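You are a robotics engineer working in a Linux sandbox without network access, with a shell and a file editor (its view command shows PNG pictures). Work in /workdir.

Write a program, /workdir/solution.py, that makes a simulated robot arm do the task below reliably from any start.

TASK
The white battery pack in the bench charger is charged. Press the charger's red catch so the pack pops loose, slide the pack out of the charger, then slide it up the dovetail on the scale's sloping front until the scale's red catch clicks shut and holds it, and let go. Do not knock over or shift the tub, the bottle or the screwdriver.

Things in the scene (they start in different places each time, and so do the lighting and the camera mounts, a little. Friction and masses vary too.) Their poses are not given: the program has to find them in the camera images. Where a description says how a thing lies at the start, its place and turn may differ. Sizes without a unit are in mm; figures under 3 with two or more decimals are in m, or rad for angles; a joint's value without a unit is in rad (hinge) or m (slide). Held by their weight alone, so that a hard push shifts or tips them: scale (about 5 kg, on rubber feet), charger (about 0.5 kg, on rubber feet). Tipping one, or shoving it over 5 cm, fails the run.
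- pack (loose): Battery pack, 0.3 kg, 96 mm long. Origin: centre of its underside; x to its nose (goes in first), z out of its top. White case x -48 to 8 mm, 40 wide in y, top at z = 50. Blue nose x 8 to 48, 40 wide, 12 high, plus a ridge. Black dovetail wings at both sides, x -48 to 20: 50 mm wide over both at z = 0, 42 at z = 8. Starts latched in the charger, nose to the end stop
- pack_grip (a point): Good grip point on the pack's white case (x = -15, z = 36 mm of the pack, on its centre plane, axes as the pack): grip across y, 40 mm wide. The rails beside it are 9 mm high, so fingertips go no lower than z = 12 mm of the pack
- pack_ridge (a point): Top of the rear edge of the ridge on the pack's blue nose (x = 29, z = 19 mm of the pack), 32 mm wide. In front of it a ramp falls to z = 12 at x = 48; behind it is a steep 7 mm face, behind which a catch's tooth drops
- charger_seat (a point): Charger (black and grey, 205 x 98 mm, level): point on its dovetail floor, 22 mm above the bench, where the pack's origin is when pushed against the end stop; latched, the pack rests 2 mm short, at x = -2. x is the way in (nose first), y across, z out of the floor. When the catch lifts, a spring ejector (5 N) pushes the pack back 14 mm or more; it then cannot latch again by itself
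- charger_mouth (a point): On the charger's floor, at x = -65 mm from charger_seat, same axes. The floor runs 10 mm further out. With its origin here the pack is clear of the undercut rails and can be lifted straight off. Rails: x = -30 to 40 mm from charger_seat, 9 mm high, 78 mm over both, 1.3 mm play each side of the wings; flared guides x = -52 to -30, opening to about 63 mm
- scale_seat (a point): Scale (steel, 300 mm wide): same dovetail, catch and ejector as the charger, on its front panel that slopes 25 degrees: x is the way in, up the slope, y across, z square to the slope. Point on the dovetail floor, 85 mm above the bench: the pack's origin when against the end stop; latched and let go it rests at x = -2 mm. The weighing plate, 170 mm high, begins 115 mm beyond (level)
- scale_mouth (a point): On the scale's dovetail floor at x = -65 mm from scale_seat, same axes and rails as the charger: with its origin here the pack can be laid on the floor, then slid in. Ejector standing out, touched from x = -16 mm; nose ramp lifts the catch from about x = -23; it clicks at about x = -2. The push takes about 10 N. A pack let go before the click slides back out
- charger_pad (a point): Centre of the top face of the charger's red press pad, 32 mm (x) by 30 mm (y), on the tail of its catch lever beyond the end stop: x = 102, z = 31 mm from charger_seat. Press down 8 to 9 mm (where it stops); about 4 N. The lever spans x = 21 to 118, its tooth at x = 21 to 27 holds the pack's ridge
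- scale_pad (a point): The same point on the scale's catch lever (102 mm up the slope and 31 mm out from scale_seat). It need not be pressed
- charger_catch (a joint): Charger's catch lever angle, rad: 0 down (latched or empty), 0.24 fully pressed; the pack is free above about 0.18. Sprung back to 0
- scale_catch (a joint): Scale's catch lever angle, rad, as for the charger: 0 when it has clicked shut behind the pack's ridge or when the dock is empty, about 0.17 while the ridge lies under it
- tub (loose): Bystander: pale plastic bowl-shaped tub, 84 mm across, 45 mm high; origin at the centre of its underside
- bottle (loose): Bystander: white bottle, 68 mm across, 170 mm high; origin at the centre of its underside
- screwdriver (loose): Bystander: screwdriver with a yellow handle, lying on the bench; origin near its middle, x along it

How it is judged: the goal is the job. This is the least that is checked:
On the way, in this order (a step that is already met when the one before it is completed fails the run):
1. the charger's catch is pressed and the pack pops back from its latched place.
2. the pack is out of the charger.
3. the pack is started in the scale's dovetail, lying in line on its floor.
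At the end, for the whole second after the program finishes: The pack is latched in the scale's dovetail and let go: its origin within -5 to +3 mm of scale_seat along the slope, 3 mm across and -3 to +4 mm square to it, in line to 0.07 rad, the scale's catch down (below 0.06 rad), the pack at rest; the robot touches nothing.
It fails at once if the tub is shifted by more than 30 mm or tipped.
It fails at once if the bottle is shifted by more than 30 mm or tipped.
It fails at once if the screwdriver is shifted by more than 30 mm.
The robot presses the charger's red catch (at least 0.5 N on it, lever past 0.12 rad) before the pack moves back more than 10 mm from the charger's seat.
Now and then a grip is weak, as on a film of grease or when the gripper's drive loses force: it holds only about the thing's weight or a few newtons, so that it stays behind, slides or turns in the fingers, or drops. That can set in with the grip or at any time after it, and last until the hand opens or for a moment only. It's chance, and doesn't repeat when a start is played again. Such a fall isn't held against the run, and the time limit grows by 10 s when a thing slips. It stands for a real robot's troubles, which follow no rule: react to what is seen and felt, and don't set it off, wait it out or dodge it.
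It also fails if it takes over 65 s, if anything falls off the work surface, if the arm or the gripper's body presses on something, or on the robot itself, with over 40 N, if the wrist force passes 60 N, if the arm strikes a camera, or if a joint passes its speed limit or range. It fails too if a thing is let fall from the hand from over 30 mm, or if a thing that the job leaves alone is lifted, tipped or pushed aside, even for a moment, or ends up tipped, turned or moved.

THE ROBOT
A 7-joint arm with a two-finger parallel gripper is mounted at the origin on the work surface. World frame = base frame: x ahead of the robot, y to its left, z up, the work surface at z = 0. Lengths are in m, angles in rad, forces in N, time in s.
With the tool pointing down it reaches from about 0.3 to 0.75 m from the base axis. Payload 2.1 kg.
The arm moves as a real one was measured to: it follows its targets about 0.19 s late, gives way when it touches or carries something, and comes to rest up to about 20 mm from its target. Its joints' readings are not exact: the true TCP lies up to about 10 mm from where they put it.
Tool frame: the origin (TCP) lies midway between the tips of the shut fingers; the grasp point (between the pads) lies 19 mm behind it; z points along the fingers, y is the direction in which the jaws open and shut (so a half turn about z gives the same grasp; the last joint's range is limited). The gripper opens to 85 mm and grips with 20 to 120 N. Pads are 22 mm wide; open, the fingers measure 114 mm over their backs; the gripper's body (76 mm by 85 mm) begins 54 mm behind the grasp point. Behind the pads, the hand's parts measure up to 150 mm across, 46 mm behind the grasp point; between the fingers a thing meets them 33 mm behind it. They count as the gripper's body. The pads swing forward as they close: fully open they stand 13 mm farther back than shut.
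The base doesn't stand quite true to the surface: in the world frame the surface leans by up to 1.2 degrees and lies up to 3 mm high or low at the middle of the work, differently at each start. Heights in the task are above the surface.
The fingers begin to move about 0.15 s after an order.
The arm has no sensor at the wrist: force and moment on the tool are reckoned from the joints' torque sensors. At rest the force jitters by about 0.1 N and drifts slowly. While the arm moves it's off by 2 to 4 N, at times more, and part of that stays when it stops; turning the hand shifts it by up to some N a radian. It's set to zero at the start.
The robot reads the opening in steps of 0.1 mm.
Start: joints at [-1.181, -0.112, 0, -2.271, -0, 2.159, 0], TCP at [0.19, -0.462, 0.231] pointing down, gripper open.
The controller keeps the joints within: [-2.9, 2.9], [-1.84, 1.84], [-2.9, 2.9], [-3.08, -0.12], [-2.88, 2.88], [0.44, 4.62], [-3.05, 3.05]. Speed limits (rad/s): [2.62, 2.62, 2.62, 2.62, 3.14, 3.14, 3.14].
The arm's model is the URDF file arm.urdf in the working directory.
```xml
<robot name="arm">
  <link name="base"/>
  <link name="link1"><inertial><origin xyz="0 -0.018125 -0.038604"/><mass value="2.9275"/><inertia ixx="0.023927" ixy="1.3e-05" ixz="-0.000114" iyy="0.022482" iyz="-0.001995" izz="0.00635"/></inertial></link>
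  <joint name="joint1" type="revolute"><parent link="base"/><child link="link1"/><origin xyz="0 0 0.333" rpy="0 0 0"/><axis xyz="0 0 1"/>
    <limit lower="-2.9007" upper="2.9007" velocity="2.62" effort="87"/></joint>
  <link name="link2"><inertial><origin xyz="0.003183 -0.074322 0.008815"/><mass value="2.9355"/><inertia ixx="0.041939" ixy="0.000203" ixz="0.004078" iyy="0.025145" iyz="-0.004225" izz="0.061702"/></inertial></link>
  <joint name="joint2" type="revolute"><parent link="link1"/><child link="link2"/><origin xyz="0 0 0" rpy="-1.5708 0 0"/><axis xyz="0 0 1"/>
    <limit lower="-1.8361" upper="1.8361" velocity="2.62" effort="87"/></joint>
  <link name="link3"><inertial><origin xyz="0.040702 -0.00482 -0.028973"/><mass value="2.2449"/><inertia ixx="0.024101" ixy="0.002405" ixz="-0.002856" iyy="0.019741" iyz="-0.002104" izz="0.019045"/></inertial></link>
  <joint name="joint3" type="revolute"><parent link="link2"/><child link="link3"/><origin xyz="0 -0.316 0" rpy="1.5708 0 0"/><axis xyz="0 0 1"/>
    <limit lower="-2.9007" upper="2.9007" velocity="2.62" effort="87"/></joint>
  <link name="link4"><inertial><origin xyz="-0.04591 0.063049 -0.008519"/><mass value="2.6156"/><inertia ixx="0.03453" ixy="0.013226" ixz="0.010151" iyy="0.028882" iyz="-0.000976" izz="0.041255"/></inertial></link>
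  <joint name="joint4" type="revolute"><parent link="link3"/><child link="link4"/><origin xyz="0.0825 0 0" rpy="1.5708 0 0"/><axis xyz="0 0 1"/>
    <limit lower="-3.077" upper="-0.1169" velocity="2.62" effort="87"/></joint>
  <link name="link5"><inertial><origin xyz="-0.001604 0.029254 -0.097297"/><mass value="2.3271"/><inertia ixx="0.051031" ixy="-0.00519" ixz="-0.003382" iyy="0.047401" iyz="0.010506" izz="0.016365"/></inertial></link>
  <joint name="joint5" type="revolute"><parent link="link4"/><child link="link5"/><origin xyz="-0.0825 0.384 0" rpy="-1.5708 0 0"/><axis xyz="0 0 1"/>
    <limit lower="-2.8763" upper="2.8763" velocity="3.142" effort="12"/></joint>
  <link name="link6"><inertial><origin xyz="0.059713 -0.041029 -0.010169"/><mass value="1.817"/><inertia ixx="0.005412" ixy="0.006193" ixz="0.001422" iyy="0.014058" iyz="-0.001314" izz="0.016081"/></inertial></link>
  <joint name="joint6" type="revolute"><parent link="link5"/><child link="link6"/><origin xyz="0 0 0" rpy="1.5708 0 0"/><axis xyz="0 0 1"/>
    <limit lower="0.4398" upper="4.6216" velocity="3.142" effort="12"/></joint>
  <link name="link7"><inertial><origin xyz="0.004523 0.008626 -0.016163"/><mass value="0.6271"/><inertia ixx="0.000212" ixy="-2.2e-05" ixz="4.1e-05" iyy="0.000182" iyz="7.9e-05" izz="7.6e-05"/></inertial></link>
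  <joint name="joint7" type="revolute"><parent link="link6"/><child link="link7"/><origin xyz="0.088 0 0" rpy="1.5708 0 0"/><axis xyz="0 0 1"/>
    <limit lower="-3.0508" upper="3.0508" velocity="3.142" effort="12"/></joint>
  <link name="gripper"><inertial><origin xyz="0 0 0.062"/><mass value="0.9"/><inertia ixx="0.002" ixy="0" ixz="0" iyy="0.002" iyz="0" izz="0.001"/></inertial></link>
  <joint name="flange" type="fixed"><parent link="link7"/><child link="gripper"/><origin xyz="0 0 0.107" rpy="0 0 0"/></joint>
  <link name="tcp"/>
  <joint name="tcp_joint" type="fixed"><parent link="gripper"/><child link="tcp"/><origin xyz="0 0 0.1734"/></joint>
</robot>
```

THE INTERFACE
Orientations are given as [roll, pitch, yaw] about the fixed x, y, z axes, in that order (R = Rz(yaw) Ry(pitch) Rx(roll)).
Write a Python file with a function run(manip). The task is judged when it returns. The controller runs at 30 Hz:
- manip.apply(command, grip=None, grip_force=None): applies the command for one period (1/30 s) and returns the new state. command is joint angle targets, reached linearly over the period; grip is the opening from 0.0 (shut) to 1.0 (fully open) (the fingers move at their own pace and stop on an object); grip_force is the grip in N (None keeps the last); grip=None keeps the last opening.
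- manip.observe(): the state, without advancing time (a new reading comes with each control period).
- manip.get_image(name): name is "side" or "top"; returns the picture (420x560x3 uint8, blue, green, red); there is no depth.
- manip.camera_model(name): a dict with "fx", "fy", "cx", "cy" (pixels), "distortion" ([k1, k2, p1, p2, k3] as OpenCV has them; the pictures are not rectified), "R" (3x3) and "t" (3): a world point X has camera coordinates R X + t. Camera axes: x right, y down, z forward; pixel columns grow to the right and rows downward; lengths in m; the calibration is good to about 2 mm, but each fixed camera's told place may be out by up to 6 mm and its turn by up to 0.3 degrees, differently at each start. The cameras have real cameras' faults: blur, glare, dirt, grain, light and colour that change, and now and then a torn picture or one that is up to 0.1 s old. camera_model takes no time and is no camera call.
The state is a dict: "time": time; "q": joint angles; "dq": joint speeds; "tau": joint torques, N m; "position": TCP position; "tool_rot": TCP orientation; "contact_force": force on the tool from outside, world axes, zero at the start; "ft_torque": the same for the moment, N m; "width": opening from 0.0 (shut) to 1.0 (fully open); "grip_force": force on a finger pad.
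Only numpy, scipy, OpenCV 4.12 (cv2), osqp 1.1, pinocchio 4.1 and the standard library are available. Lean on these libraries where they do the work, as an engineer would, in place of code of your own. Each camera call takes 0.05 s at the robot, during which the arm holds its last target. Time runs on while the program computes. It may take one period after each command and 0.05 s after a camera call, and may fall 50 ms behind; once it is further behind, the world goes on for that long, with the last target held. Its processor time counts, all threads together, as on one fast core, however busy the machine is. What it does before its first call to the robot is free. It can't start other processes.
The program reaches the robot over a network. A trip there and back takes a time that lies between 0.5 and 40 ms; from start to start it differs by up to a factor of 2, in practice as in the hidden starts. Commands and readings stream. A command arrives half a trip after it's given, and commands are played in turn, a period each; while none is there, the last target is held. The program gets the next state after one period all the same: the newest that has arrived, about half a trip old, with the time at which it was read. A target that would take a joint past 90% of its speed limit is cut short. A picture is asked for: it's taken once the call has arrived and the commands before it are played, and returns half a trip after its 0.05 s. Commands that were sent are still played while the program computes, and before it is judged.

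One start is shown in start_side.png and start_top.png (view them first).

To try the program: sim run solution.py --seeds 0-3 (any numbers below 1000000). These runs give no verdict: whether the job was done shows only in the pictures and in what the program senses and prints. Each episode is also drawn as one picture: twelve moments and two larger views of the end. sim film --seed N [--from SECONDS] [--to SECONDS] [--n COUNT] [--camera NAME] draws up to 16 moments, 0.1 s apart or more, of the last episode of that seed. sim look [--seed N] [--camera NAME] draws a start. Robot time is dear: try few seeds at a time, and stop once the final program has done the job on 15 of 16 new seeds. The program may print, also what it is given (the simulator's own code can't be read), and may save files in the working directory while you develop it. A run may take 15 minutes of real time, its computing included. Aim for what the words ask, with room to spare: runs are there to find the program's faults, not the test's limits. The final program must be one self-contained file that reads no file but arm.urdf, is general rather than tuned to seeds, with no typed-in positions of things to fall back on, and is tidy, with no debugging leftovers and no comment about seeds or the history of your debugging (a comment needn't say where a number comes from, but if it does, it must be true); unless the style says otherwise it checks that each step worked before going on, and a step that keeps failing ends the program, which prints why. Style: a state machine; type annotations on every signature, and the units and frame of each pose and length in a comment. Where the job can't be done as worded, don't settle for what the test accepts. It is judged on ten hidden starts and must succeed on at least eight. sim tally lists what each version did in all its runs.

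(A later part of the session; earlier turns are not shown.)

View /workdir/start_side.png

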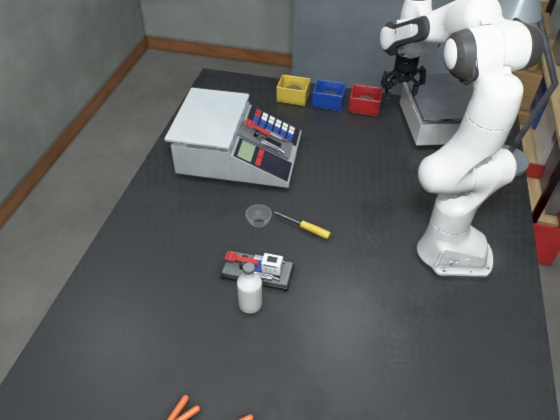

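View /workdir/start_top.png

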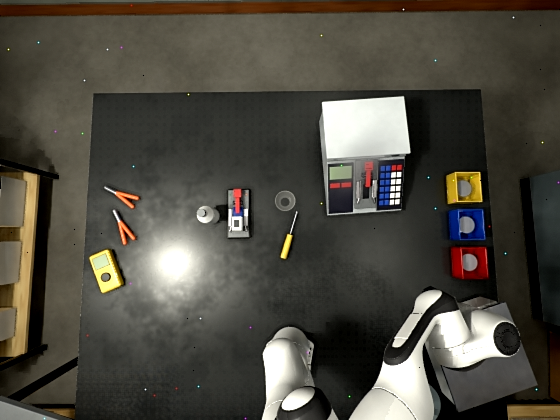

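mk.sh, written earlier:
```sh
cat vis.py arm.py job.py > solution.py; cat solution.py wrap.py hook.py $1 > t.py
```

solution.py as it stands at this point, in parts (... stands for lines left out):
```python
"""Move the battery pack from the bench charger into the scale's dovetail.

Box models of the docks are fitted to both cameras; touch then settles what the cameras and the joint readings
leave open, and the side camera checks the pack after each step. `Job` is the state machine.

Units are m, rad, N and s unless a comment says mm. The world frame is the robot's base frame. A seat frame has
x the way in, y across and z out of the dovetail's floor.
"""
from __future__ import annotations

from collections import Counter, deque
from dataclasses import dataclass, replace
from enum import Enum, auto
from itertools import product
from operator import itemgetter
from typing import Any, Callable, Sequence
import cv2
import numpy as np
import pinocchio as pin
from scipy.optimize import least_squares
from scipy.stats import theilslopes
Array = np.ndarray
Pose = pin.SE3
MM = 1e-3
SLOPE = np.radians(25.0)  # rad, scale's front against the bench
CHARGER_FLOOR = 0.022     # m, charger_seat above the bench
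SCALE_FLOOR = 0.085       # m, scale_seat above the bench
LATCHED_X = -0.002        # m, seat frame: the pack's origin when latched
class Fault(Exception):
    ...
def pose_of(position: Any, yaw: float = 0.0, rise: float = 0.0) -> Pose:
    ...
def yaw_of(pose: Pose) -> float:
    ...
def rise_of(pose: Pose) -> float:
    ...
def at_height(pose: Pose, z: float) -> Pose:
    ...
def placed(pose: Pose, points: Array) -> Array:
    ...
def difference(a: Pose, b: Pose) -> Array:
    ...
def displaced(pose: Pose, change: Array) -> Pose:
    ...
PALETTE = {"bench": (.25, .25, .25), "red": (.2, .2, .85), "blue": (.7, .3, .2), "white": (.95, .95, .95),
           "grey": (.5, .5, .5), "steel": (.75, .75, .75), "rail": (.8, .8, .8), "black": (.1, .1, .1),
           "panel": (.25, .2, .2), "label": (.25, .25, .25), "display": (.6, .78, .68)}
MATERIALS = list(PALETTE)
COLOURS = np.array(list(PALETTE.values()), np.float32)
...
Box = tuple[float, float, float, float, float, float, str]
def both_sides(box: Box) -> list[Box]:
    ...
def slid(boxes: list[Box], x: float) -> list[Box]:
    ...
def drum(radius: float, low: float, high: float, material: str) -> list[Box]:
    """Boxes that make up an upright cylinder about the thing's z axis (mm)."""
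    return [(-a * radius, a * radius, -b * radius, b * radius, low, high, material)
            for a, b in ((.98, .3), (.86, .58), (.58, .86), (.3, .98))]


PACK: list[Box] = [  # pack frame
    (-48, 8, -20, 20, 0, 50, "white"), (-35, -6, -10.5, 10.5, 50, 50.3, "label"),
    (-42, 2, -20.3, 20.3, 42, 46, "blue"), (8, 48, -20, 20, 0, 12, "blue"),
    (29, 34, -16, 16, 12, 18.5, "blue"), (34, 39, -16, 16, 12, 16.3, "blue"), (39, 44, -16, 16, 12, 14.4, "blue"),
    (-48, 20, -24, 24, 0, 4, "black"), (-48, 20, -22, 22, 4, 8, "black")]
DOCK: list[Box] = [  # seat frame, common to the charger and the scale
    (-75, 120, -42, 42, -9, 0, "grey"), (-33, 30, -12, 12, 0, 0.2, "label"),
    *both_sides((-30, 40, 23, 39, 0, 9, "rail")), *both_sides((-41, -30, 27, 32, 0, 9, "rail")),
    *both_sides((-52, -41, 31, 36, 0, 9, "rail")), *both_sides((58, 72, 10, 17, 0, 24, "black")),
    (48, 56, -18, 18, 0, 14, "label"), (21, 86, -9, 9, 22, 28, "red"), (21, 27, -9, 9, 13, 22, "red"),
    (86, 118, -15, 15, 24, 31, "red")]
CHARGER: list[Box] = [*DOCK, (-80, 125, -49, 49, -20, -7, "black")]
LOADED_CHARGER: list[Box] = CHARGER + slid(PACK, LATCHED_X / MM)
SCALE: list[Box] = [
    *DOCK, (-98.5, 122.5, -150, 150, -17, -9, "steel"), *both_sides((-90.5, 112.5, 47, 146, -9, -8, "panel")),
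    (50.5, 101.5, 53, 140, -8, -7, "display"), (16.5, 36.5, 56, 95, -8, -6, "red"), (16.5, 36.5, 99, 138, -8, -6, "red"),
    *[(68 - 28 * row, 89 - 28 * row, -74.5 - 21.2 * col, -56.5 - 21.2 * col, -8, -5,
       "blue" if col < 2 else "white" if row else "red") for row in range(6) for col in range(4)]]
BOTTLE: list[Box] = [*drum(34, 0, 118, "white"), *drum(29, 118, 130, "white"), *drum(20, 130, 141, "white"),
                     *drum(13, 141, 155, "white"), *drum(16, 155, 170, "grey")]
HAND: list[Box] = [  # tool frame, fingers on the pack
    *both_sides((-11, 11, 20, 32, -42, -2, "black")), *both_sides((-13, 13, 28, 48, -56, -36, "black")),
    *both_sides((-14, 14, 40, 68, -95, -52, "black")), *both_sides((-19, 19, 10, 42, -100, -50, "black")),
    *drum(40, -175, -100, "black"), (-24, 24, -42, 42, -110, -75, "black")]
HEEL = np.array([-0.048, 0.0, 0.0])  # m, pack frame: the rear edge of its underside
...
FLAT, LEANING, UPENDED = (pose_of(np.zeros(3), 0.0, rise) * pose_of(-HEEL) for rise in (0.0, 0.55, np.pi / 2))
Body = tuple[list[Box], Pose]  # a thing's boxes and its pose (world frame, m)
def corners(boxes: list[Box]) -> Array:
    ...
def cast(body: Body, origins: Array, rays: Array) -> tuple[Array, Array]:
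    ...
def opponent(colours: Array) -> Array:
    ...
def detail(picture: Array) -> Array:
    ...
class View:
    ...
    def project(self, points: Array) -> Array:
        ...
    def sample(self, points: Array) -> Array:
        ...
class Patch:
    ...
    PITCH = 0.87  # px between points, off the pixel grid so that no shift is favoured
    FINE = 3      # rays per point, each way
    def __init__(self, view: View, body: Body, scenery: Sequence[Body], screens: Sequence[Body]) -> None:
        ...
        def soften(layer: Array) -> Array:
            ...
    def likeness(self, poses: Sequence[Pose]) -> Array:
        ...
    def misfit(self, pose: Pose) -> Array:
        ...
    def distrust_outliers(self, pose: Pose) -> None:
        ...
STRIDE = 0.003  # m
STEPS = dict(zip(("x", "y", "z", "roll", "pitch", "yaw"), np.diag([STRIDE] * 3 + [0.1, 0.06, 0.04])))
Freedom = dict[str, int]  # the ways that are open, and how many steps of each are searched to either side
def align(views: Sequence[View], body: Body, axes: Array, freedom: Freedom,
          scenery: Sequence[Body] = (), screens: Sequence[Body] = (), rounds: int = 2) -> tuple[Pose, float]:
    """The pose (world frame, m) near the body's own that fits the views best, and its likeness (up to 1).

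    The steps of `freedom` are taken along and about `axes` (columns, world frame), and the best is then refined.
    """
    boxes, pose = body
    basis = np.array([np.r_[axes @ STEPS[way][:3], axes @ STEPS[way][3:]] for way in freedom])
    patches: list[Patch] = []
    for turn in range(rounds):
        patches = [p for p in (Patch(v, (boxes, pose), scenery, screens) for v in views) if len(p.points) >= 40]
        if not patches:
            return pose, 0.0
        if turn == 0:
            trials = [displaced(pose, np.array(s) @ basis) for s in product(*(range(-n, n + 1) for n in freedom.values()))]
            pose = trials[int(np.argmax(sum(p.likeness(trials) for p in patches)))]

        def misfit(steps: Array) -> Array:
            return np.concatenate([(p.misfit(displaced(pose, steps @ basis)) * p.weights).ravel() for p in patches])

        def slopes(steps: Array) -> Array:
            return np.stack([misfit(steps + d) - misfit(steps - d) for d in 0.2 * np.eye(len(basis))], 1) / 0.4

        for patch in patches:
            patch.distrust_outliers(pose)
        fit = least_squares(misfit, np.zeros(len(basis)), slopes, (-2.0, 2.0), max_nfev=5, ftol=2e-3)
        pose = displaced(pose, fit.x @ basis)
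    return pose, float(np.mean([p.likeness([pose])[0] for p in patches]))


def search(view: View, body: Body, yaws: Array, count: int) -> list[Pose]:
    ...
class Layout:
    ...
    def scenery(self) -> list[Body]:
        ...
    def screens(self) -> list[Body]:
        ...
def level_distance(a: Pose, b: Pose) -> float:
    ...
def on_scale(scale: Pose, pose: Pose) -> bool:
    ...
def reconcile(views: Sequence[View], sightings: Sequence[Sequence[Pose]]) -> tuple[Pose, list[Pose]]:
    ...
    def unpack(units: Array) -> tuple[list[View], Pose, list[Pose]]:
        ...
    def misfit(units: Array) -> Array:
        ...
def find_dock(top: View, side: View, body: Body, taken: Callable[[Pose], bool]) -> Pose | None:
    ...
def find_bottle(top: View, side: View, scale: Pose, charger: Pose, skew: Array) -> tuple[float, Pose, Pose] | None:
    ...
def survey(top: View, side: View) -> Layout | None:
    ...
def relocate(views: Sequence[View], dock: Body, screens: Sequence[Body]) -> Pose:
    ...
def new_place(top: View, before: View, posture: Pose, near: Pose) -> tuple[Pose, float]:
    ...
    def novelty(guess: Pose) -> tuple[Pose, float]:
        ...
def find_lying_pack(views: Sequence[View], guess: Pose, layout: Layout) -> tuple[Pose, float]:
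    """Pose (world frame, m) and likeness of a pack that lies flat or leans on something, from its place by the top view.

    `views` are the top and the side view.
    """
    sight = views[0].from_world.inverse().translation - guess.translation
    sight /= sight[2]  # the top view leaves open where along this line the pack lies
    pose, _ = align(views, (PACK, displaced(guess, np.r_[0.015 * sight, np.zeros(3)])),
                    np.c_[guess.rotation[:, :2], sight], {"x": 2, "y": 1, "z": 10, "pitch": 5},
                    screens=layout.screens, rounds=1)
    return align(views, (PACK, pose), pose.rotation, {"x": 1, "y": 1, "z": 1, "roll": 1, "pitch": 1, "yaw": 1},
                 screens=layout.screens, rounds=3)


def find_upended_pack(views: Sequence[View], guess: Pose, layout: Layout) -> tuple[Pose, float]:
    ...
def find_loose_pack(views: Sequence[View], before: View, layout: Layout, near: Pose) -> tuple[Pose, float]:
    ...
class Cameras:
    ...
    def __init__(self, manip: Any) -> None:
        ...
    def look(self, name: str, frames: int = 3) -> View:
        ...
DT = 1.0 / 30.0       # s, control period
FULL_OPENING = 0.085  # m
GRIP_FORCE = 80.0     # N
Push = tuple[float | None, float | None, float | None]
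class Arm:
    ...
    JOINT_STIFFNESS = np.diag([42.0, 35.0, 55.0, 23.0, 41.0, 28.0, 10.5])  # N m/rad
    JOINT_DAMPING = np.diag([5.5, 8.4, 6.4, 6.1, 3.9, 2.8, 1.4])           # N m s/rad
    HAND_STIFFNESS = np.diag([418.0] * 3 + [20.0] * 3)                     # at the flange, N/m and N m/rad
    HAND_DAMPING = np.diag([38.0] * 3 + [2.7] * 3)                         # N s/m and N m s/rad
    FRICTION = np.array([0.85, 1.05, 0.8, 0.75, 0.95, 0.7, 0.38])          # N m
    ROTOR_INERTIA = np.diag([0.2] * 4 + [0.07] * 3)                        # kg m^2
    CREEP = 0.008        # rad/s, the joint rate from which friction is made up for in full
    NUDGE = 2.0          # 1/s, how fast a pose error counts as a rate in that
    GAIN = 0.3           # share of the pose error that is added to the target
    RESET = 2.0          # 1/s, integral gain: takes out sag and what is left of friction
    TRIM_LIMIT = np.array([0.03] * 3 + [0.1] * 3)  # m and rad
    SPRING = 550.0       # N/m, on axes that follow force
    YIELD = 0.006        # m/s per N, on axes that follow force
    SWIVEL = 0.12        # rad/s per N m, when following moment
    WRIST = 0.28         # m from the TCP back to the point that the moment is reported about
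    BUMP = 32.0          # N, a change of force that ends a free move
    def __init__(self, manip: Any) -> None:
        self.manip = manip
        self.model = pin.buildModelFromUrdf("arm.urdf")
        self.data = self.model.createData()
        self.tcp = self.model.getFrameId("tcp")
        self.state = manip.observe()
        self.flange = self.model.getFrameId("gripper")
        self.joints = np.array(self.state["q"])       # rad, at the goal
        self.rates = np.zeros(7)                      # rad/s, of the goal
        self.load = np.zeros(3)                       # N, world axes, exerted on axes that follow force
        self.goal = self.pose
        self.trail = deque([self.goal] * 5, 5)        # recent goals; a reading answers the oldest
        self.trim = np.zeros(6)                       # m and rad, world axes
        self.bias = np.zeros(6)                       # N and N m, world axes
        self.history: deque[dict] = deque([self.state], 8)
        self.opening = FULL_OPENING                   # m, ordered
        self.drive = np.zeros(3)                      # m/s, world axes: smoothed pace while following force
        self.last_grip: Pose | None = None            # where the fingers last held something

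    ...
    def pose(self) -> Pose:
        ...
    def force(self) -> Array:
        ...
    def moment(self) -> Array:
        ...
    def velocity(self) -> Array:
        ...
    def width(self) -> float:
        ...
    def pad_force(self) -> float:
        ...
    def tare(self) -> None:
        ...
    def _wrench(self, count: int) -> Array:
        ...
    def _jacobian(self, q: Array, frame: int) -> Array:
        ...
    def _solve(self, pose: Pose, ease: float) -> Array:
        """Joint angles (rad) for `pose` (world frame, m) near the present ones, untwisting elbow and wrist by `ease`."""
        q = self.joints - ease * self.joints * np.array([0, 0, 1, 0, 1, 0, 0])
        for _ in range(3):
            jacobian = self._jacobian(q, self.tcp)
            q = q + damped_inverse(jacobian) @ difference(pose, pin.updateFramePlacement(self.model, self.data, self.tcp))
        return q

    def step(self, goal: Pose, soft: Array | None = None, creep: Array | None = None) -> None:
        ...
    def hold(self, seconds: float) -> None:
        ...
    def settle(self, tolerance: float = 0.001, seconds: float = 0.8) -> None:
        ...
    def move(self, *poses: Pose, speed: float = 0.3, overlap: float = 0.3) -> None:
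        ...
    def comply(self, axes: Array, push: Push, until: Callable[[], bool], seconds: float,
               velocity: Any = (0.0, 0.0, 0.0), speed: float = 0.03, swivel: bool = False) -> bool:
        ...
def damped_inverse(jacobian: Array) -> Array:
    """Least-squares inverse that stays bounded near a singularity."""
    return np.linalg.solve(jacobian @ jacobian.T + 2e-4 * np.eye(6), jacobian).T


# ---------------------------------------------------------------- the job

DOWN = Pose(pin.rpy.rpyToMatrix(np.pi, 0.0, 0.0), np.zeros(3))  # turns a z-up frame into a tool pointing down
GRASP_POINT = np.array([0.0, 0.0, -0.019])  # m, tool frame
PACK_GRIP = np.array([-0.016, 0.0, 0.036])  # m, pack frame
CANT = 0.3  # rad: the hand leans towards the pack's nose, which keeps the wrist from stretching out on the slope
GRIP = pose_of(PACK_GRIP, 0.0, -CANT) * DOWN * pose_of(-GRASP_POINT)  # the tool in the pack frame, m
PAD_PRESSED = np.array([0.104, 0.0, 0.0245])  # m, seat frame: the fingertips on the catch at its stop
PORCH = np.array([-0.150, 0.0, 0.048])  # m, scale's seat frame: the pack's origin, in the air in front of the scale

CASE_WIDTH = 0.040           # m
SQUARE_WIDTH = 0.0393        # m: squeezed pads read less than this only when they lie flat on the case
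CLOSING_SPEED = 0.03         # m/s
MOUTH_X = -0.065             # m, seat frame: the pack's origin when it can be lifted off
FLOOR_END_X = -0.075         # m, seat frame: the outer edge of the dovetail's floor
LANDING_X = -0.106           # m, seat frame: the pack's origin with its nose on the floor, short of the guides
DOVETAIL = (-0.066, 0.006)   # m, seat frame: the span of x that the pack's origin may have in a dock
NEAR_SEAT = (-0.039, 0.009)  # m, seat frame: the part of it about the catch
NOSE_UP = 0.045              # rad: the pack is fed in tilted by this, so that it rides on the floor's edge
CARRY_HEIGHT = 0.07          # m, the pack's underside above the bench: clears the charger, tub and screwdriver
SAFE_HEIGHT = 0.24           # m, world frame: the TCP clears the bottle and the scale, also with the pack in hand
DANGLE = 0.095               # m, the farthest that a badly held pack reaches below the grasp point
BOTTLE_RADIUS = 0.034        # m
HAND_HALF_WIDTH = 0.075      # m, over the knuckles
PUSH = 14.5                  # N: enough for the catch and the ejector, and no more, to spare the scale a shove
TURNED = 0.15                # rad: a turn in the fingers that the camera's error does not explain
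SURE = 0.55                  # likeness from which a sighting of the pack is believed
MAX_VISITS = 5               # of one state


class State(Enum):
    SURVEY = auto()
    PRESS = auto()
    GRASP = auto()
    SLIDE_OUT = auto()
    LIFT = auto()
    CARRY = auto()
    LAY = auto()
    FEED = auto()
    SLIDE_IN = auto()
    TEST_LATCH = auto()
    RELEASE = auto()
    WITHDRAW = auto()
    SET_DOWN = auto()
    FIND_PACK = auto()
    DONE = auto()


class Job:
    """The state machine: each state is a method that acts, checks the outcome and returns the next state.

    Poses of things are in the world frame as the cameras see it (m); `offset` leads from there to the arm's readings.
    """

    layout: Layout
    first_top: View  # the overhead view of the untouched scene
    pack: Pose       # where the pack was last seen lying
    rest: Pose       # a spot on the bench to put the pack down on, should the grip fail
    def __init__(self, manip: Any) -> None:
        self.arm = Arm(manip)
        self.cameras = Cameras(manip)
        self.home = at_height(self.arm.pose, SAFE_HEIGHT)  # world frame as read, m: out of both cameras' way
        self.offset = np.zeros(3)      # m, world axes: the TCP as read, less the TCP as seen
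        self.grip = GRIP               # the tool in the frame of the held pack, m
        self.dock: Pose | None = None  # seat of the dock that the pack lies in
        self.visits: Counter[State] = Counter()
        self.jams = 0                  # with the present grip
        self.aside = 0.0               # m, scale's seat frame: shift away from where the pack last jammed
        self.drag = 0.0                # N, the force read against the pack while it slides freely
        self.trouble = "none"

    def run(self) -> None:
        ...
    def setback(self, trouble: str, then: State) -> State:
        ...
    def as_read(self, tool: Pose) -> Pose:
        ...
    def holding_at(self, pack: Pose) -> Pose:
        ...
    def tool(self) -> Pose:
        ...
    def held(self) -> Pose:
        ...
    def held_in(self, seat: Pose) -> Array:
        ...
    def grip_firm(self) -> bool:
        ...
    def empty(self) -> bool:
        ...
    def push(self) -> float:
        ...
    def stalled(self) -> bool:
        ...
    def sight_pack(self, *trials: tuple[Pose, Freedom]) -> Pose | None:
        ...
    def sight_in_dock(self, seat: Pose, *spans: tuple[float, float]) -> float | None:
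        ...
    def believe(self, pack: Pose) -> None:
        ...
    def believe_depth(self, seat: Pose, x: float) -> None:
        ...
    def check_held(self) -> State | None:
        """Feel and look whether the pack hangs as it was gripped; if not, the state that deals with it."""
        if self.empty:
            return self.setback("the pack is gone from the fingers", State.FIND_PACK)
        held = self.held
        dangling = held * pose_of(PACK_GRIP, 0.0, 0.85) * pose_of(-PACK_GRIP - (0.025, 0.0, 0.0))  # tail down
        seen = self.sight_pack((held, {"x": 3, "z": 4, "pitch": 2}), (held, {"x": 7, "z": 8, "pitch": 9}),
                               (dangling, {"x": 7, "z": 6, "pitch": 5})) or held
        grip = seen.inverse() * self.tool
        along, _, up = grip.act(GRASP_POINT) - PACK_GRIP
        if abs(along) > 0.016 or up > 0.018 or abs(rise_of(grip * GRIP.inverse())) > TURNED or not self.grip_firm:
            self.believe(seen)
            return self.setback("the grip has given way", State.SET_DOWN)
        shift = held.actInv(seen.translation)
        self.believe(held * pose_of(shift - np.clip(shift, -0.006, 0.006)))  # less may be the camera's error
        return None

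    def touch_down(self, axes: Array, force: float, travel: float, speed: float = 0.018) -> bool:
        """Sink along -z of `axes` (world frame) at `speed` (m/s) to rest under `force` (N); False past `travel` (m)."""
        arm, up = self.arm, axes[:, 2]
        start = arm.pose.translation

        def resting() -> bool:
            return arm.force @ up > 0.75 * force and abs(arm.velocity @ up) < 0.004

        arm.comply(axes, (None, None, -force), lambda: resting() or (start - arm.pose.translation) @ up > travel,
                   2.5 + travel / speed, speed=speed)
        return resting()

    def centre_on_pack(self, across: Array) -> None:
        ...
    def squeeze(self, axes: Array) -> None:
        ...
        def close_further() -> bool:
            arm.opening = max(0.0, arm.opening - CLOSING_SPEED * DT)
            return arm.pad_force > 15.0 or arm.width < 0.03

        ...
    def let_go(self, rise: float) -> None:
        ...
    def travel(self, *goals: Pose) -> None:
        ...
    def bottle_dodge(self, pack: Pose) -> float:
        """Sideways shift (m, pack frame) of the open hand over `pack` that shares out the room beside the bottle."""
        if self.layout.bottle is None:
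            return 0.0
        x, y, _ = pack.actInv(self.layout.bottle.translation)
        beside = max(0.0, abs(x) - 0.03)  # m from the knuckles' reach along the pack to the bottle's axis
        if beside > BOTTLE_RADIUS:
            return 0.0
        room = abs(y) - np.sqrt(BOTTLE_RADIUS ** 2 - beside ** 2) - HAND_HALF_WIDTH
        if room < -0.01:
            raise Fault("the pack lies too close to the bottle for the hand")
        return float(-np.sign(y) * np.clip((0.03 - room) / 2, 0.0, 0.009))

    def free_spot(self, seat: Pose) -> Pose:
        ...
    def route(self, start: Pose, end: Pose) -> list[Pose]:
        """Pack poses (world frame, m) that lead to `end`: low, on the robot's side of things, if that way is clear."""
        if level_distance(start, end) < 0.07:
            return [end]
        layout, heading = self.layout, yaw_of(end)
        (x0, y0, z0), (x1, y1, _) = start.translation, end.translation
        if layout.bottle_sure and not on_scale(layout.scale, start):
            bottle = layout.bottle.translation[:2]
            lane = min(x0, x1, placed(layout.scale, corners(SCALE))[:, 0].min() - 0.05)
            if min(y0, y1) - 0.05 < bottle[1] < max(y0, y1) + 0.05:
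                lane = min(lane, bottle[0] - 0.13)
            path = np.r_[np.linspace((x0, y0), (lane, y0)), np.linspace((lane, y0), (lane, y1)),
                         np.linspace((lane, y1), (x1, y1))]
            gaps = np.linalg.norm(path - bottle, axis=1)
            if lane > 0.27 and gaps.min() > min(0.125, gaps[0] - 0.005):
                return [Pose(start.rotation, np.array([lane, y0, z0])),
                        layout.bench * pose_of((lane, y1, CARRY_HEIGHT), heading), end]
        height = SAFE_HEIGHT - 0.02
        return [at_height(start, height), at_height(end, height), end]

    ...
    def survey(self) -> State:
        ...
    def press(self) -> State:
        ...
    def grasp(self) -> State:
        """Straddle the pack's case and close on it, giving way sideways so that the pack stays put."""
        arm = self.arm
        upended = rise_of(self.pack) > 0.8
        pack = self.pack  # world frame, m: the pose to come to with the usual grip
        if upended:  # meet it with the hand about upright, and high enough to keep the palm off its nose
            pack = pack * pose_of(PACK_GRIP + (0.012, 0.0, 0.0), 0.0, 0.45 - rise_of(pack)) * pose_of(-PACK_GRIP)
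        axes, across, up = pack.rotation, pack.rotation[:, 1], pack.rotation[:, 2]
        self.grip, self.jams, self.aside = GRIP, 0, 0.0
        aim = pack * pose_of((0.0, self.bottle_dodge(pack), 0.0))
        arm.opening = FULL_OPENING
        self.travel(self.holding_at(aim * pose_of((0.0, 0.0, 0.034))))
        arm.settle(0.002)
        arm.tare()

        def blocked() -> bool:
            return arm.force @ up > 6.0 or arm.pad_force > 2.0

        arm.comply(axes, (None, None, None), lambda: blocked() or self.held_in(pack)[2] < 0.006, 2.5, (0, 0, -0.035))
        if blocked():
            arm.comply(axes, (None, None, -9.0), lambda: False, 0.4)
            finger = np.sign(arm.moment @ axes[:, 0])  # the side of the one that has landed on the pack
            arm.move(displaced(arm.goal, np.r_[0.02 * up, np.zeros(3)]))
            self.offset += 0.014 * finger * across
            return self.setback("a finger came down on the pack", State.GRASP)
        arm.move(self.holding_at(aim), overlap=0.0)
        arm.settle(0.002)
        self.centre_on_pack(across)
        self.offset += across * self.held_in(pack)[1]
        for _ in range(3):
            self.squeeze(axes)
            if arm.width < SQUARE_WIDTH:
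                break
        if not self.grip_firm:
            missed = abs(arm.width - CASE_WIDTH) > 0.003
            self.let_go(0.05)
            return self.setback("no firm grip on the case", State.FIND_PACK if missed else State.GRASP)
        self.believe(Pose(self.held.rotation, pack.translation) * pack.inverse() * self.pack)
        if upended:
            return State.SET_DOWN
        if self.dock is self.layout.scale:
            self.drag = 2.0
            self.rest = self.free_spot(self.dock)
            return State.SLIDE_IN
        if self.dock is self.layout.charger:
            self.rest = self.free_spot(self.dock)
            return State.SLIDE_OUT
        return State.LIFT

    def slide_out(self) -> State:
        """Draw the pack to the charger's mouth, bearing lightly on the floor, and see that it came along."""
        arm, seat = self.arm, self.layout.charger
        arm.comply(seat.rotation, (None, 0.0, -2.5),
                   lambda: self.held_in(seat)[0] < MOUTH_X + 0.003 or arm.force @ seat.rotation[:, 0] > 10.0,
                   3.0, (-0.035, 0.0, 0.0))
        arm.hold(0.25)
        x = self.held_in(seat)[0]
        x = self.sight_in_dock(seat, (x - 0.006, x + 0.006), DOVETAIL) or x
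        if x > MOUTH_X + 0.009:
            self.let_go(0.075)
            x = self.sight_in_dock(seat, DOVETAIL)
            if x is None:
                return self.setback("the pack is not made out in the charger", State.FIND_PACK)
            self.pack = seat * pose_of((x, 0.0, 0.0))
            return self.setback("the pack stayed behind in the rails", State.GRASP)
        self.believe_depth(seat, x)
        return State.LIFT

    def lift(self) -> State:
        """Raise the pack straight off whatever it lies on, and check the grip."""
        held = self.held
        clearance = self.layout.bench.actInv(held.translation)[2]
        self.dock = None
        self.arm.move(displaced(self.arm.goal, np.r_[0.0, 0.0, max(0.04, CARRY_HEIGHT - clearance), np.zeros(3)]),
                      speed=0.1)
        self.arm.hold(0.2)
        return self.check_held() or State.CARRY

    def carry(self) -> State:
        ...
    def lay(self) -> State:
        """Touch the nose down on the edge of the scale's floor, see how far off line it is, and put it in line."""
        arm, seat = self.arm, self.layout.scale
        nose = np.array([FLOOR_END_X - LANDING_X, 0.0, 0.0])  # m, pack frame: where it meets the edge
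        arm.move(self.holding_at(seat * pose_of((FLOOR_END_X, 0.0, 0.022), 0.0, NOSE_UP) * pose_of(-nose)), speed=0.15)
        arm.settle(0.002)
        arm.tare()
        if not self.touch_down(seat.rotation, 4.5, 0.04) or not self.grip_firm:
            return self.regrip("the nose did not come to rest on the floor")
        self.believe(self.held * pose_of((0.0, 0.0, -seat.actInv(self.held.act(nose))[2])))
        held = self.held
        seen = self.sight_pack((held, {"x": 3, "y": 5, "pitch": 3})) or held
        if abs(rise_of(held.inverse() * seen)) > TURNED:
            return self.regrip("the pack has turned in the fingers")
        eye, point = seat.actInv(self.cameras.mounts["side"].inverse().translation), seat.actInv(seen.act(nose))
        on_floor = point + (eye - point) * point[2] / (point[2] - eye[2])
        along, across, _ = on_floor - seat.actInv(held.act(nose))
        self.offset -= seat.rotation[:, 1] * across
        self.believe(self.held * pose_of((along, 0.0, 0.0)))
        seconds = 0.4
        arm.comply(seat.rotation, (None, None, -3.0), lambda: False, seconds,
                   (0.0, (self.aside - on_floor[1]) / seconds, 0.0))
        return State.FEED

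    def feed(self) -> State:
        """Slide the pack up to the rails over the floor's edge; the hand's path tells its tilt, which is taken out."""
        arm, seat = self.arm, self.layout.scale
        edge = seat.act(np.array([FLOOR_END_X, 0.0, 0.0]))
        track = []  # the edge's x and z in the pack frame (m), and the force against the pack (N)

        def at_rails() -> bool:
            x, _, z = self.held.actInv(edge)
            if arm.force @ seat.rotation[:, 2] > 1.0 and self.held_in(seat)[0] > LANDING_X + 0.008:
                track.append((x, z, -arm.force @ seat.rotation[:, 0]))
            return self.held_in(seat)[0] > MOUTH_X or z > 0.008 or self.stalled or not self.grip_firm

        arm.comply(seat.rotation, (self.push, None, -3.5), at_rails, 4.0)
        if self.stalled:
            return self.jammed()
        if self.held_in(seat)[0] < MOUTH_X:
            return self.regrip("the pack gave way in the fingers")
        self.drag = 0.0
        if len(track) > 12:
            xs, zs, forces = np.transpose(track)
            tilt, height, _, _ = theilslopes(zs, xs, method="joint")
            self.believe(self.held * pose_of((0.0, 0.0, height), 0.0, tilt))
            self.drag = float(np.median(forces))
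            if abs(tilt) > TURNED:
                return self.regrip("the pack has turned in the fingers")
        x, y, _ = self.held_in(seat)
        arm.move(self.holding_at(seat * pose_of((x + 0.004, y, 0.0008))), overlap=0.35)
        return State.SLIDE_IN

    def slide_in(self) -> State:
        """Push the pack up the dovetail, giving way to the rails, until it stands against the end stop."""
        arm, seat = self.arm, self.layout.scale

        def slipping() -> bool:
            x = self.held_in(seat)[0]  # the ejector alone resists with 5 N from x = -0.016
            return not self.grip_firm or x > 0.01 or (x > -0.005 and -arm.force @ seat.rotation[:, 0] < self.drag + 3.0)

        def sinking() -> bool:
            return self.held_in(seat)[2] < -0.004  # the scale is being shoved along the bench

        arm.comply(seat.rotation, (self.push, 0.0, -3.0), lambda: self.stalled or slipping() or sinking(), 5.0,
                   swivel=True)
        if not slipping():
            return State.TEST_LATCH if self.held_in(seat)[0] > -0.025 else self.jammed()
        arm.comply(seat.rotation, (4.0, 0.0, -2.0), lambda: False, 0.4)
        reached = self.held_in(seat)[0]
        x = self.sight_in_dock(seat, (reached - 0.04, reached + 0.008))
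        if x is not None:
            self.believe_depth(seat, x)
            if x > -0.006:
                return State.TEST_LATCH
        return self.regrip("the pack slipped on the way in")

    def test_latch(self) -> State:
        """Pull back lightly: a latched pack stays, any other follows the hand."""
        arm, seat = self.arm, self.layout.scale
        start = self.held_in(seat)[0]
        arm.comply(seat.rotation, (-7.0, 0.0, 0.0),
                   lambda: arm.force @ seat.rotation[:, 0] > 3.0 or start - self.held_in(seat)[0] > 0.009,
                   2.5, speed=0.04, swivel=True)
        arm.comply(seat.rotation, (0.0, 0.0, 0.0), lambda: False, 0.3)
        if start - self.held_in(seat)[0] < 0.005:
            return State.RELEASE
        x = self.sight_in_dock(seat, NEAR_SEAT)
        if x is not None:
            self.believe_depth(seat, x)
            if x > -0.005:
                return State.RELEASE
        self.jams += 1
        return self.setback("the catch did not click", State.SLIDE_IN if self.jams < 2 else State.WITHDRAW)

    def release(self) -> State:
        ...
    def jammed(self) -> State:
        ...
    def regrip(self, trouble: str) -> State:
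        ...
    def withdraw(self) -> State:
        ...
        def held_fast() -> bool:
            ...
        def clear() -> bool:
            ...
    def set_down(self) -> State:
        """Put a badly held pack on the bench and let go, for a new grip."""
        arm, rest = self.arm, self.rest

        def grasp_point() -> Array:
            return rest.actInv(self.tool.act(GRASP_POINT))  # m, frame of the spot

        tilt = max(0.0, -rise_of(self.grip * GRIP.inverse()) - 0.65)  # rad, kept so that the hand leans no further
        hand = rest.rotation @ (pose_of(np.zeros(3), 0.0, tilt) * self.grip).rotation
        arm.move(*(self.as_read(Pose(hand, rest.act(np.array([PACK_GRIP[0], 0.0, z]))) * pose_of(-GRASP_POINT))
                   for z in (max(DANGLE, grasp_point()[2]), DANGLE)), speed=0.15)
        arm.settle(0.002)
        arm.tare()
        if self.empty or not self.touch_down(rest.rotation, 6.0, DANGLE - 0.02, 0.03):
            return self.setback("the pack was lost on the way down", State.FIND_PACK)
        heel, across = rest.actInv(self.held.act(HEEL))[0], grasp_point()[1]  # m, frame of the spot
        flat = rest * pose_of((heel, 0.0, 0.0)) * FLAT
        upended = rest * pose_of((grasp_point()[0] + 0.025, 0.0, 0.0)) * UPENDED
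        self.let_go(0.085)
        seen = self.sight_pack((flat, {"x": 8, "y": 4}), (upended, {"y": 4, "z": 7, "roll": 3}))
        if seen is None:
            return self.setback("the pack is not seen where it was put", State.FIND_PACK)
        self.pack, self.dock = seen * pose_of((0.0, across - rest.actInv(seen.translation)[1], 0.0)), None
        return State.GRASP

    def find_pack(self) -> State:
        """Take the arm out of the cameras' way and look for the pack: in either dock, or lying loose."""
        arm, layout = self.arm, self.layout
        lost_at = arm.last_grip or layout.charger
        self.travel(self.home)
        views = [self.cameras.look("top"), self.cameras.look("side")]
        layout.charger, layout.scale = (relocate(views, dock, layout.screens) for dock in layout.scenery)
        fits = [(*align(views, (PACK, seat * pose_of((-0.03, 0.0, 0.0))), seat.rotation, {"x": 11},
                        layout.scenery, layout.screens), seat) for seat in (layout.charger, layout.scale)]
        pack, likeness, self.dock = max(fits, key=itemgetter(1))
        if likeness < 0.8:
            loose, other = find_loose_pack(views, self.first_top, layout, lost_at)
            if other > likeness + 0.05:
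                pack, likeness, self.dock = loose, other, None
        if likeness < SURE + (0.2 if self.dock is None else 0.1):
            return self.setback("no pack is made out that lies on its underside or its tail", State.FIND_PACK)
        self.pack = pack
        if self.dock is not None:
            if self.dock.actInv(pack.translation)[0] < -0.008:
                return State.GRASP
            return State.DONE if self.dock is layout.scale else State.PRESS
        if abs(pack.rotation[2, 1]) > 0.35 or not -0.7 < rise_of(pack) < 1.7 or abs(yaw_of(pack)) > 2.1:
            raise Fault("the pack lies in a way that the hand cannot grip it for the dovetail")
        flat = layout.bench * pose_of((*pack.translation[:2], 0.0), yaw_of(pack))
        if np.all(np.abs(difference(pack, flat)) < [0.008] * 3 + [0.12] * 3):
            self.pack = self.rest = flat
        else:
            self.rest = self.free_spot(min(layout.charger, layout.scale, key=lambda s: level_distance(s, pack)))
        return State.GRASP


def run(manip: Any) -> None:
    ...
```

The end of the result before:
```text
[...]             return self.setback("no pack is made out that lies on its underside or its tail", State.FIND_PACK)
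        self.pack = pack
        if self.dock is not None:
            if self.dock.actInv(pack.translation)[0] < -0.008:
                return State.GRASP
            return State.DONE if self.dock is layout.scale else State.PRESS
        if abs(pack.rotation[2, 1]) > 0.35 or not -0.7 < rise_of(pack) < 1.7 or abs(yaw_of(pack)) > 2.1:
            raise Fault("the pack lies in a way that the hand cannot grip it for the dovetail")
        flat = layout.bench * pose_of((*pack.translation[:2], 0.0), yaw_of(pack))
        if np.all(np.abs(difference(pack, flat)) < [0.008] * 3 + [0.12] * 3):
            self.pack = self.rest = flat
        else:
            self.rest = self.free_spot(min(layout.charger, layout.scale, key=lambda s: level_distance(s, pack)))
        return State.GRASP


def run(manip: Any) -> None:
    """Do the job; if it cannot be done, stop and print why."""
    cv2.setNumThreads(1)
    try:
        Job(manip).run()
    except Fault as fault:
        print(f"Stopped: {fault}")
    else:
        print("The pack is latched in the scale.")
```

```bash
cd /workdir; python3 - <<'E'
def rep(a,b):
    global s
    assert s.count(a)==1,(s.count(a),a)
    s=s.replace(a,b)
s=open('job.py').read()
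rep('''        if self.empty or not self.touch_down(rest.rotation, 6.0, DANGLE - 0.02, 0.03):
            return''','''        if not self.empty:
            self.touch_down(rest.rotation, 6.0, DANGLE - 0.02, 0.03)  # a weak grip may slide short of that force
        if self.empty:
            return''')
rep("return arm.pad_force > 15.0 or arm.width < 0.03","return arm.pad_force > 15.0 or self.empty")
rep('''        eye, point = seat.actInv(self.cameras.mounts["side"].inverse().translation), seat.actInv(seen.act(nose))
''','''        # The nose lies where the camera's line of sight meets the floor (m, seat frame).
        eye, point = seat.actInv(self.cameras.mounts["side"].inverse().translation), seat.actInv(seen.act(nose))
''')
rep("        edge = seat.act(np.array([FLOOR_END_X, 0.0, 0.0]))\n","        edge = seat.act(np.array([FLOOR_END_X, 0.0, 0.0]))  # m, world frame\n")
rep("        start = self.held_in(seat)[0]\n","        start = self.held_in(seat)[0]  # m, seat frame\n")
rep("        reached = self.held_in(seat)[0]\n","        reached = self.held_in(seat)[0]  # m, seat frame\n")
rep("        start = arm.pose.translation\n","        start = arm.pose.translation  # m, world frame\n")
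rep("        along, _, up = grip.act(GRASP_POINT) - PACK_GRIP\n","        along, _, up = grip.act(GRASP_POINT) - PACK_GRIP  # m, pack frame\n")
rep("        x, y, _ = pack.actInv(self.layout.bottle.translation)\n","        x, y, _ = pack.actInv(self.layout.bottle.translation)  # m, pack frame\n")
rep(" - HAND_HALF_WIDTH\n"," - HAND_HALF_WIDTH  # m\n")
rep("corners(SCALE))[:, 0].min() - 0.05)\n","corners(SCALE))[:, 0].min() - 0.05)  # m, world x\n")
rep("        height = SAFE_HEIGHT - 0.02\n","        height = SAFE_HEIGHT - 0.02  # m, world frame\n")
rep('''        held = self.held
        clearance = self.layout.bench.actInv(held.translation)[2]
''','''        clearance = self.held_in(self.layout.bench)[2]  # m above the bench
''')
rep("        aim = pack * pose_of((0.0, self.bottle_dodge(pack), 0.0))\n","        aim = pack * pose_of((0.0, self.bottle_dodge(pack), 0.0))  # world frame, m\n")
rep("        lost_at = arm.last_grip or layout.charger\n","        lost_at = arm.last_grip or layout.charger  # world frame, m\n")
rep("    pack: Pose       # where the pack was last seen lying\n    rest: Pose       # a spot on the bench to put the pack down on, should the grip fail",
    "    pack: Pose       # world frame, m: where the pack was last seen lying\n    rest: Pose       # world frame, m: a spot on the bench to put the pack down on, should the grip fail")
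rep("# seat of the dock that the pack lies in","# world frame, m: seat of the dock that the pack lies in")
rep("        x = self.held_in(seat)[0]\n        x = self.sight","        x = self.held_in(seat)[0]  # m, seat frame\n        x = self.sight")
rep("# the ejector alone resists with 5 N from x = -0.016","# m, seat frame; the ejector alone resists with 5 N from -0.016")
open('job.py','w').write(s)
s=open('vis.py').read()
rep('''(50.5, 101.5, 53, 140, -8, -7, "display"), (16.5, 36.5, 56, 95, -8, -6, "red"), (16.5, 36.5, 99, 138, -8, -6, "red"),''','''(50.5, 101.5, 53, 140, -8, -7, "display"),
    (16.5, 36.5, 56, 95, -8, -6, "red"), (16.5, 36.5, 99, 138, -8, -6, "red"),''')
rep('''            trials = [displaced(pose, np.array(s) @ basis) for s in product(*(range(-n, n + 1) for n in freedom.values()))]
''','''            grid = product(*(range(-n, n + 1) for n in freedom.values()))
            trials = [displaced(pose, np.array(steps) @ basis) for steps in grid]
''')
rep("of a pack that lies flat or leans on something, from its place by the top view.","of a pack that lies flat or leans, from its place by the top view.")
rep('''x the way in, y across and z out of the dovetail's floor.
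''','''x the way in, y across and z out of the dovetail's floor. In `pose * pose_of(offset)` the offset is in the frame
of that pose.
''')
rep("CHARGER: list[Box] = [*DOCK, (-80, 125, -49, 49, -20, -7, \"black\")]","CHARGER: list[Box] = [*DOCK, (-80, 125, -49, 49, -20, -7, \"black\")]  # seat frame")
rep("SCALE: list[Box] = [\n","SCALE: list[Box] = [  # seat frame; the front panel only\n")
open('vis.py','w').write(s)
s=open('arm.py').read()
rep("near the present ones, untwisting elbow and wrist by `ease`.","near the last, untwisting elbow and wrist by `ease`.")
rep('''            q = q + damped_inverse(jacobian) @ difference(pose, pin.updateFramePlacement(self.model, self.data, self.tcp))
''','''            reached = pin.updateFramePlacement(self.model, self.data, self.tcp)
            q = q + damped_inverse(jacobian) @ difference(pose, reached)
''')
rep('''        self.state = manip.observe()
        self.flange = self.model.getFrameId("gripper")
''','''        self.flange = self.model.getFrameId("gripper")
        self.state = manip.observe()
''')
rep("        self.goal = self.pose\n        self.trail","        self.goal = self.pose                         # world frame, m\n        self.trail")
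rep("# where the fingers last held something","# world frame, m: where the fingers last held something")
open('arm.py','w').write(s)
E
(echo "MODES=[('slide_in',0.3,99,2.0,1)]"; cat inj.py) > i1.py
rm -rf slots; mkdir slots; sh mk.sh i1.py; awk 'length>120{print FILENAME":"FNR": "$0}' solution.py; sim run t.py --seeds 26 | grep -v drawn | cut -c1-200
```

```text
seed 26: stopped at 65.00 s: out of time (65.0 s, 2.71 s of it while the program computed)
  peaks (forces smoothed over 0.04 s; joint_speed as a share of its limit): {'wrist_N': 16.2, 'joint_speed': 0.49}
  printed:
    logs/065233_859.pkl
    MODE ('slide_in', 0.3, 99, 2.0, 1)
     C [489.5 246.2  21.4] S [ 562.2 -264.4   85.4] bottle [ 10.7 113.5 -22. ] True
      9.2 press      off [0.  0.  2.3] grip [0. 0. 0.] 0.0 held [-45.4  -5.7  75.9] w 7.9/0 <0.90 [-16.2   0.    0. ] -0.0>
     14.2 grasp      off [-1.4 -6.9  2.3] grip [-0.3  0.3  0.3] 0.0 held [-46.2  -0.   -0. ] w 39.0/79 
     15.3 slide_out  off [-1.4 -6.9  2.3] grip [1.5 0.3 0.3] 0.0 held [-69.6  -1.7  -0.2] w 38.9/79 <0.66 [-1.8  0.   0. ] -0.0> <0.53 [6.1 0.  0. ] -0.0>
     16.7 lift       off [-1.4 -6.9  2.3] grip [1.5 0.3 0.3] -0.0 held [-72.2  -3.6  46.9] w 38.9/80 <0.78 [ 1.  -0.   4.3] -0.6> <0.78 [ 1.  -0.   4.3] -0.6> <0.31 [-14.9   0.    6.9] 18.0>
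     20.9 carry      off [-1.4 -6.9  2.3] grip [1.5 0.3 0.3] 0.0 held [-149.2    0.    46.8] w 38.9/80 <0.94 [ 0.8 -0.  -3.5] 1.0>
     24.4 lay        off [ -1.1 -10.5   2.3] grip [-3.7  0.3  0.2] -0.0 held [-100.     2.3   -1. ] w 38.9/80 <0.94 [ 5.6  5.  -0. ] 1.6>
     26.2 feed       off [ -1.1 -10.5   2.3] grip [-3.   0.3  1.1] -1.1 held [-62.   -0.1   0.9] w 38.9/80 
    LOST 28.2833
    28.4 s: the pack slipped on the way in; next WITHDRAW
     28.4 slide_in   off [ -1.1 -10.5   2.3] grip [-3.   0.3  1.1] -1.1 held [6.3 0.9 1.4] w 40.5/0 <0.29 [-21.5  -0.    0. ] -0.0>
    28.7 s: the pack is gone from the fingers; next FIND_PACK
     28.7 withdraw   off [ -1.1 -10.5   2.3] grip [-3.   0.3  1.1] -1.1 held [12.1  0.5  3.1] w 0.7/0 
     31.2 find_pack  off [ -1.1 -10.5   2.3] grip [-3.   0.3  1.1] -1.1 held [-283.5 -176.5  289.9] w 0.0/0 <0.51 [3.8 0.  0. ] -0.0> <0.27 [3.8 0.  0. ] -0.0> <0.80 [-5.2 -3.8  0. ] 0.0> <0.79 [1.4 7
     39.2 grasp      off [ -1.1 -10.6   2.3] grip [-0.3 -0.2  0.5] 0.0 held [  54.1 -526.2   -2.7] w 38.8/80 
     40.4 lift       off [ -1.1 -10.6   2.3] grip [-0.3 -0.2  0.5] 0.0 held [  55.3 -525.2   46.6] w 38.8/80 <0.94 [ 0.7  0.  -1.2] 0.8>
     41.3 carry      off [ -1.1 -10.6   2.3] grip [-0.3 -0.2  0.5] 0.0 held [-149.2   -0.6   47.8] w 38.8/80 <0.93 [ 0.2  0.  -0.9] 1.4>
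     45.6 lay        off [-1.2 -8.7  2.3] grip [ 0.  -0.2  1.5] -0.0 held [-105.8   -2.3   -1.7] w 38.8/81 <0.93 [ 0.1 -0.8  0. ] 1.6>
     47.6 feed       off [-1.2 -8.7  2.3] grip [ 0.2 -0.2  1.7] -0.3 held [-61.9   1.    0.8] w 38.8/81 
    49.0 s: the pack jammed; next WITHDRAW
     49.0 slide_in   off [-1.2 -8.7  2.3] grip [ 0.2 -0.2  1.7] -0.3 held [-46.9   2.1   1.6] w 38.8/81 
     52.5 withdraw   off [-1.2 -8.7  2.3] grip [ 0.2 -0.2  1.7] -0.3 held [-152.6    0.1   47.7] w 38.8/81 <0.93 [ 0.8  0.  -0.8] 1.7>
     56.8 lay        off [-1.3 -8.4  2.3] grip [ 0.1 -0.2  1.6] -0.3 held [-105.4   -1.    -1.6] w 38.8/82 <0.94 [0.5 1.  0. ] 1.9>
    58.8 s: the pack jammed; next WITHDRAW
     58.8 feed       off [-1.3 -8.4  2.3] grip [ 0.1 -0.2  1.6] -0.3 held [-73.7  -3.5   0.6] w 38.8/82 
     60.5 withdraw   off [-1.3 -8.4  2.3] grip [ 0.1 -0.2  1.6] -0.3 held [-148.5    0.7   49.2] w 38.8/81 <0.94 [ 0.2  0.  -0.3] 0.4>
1 run
```

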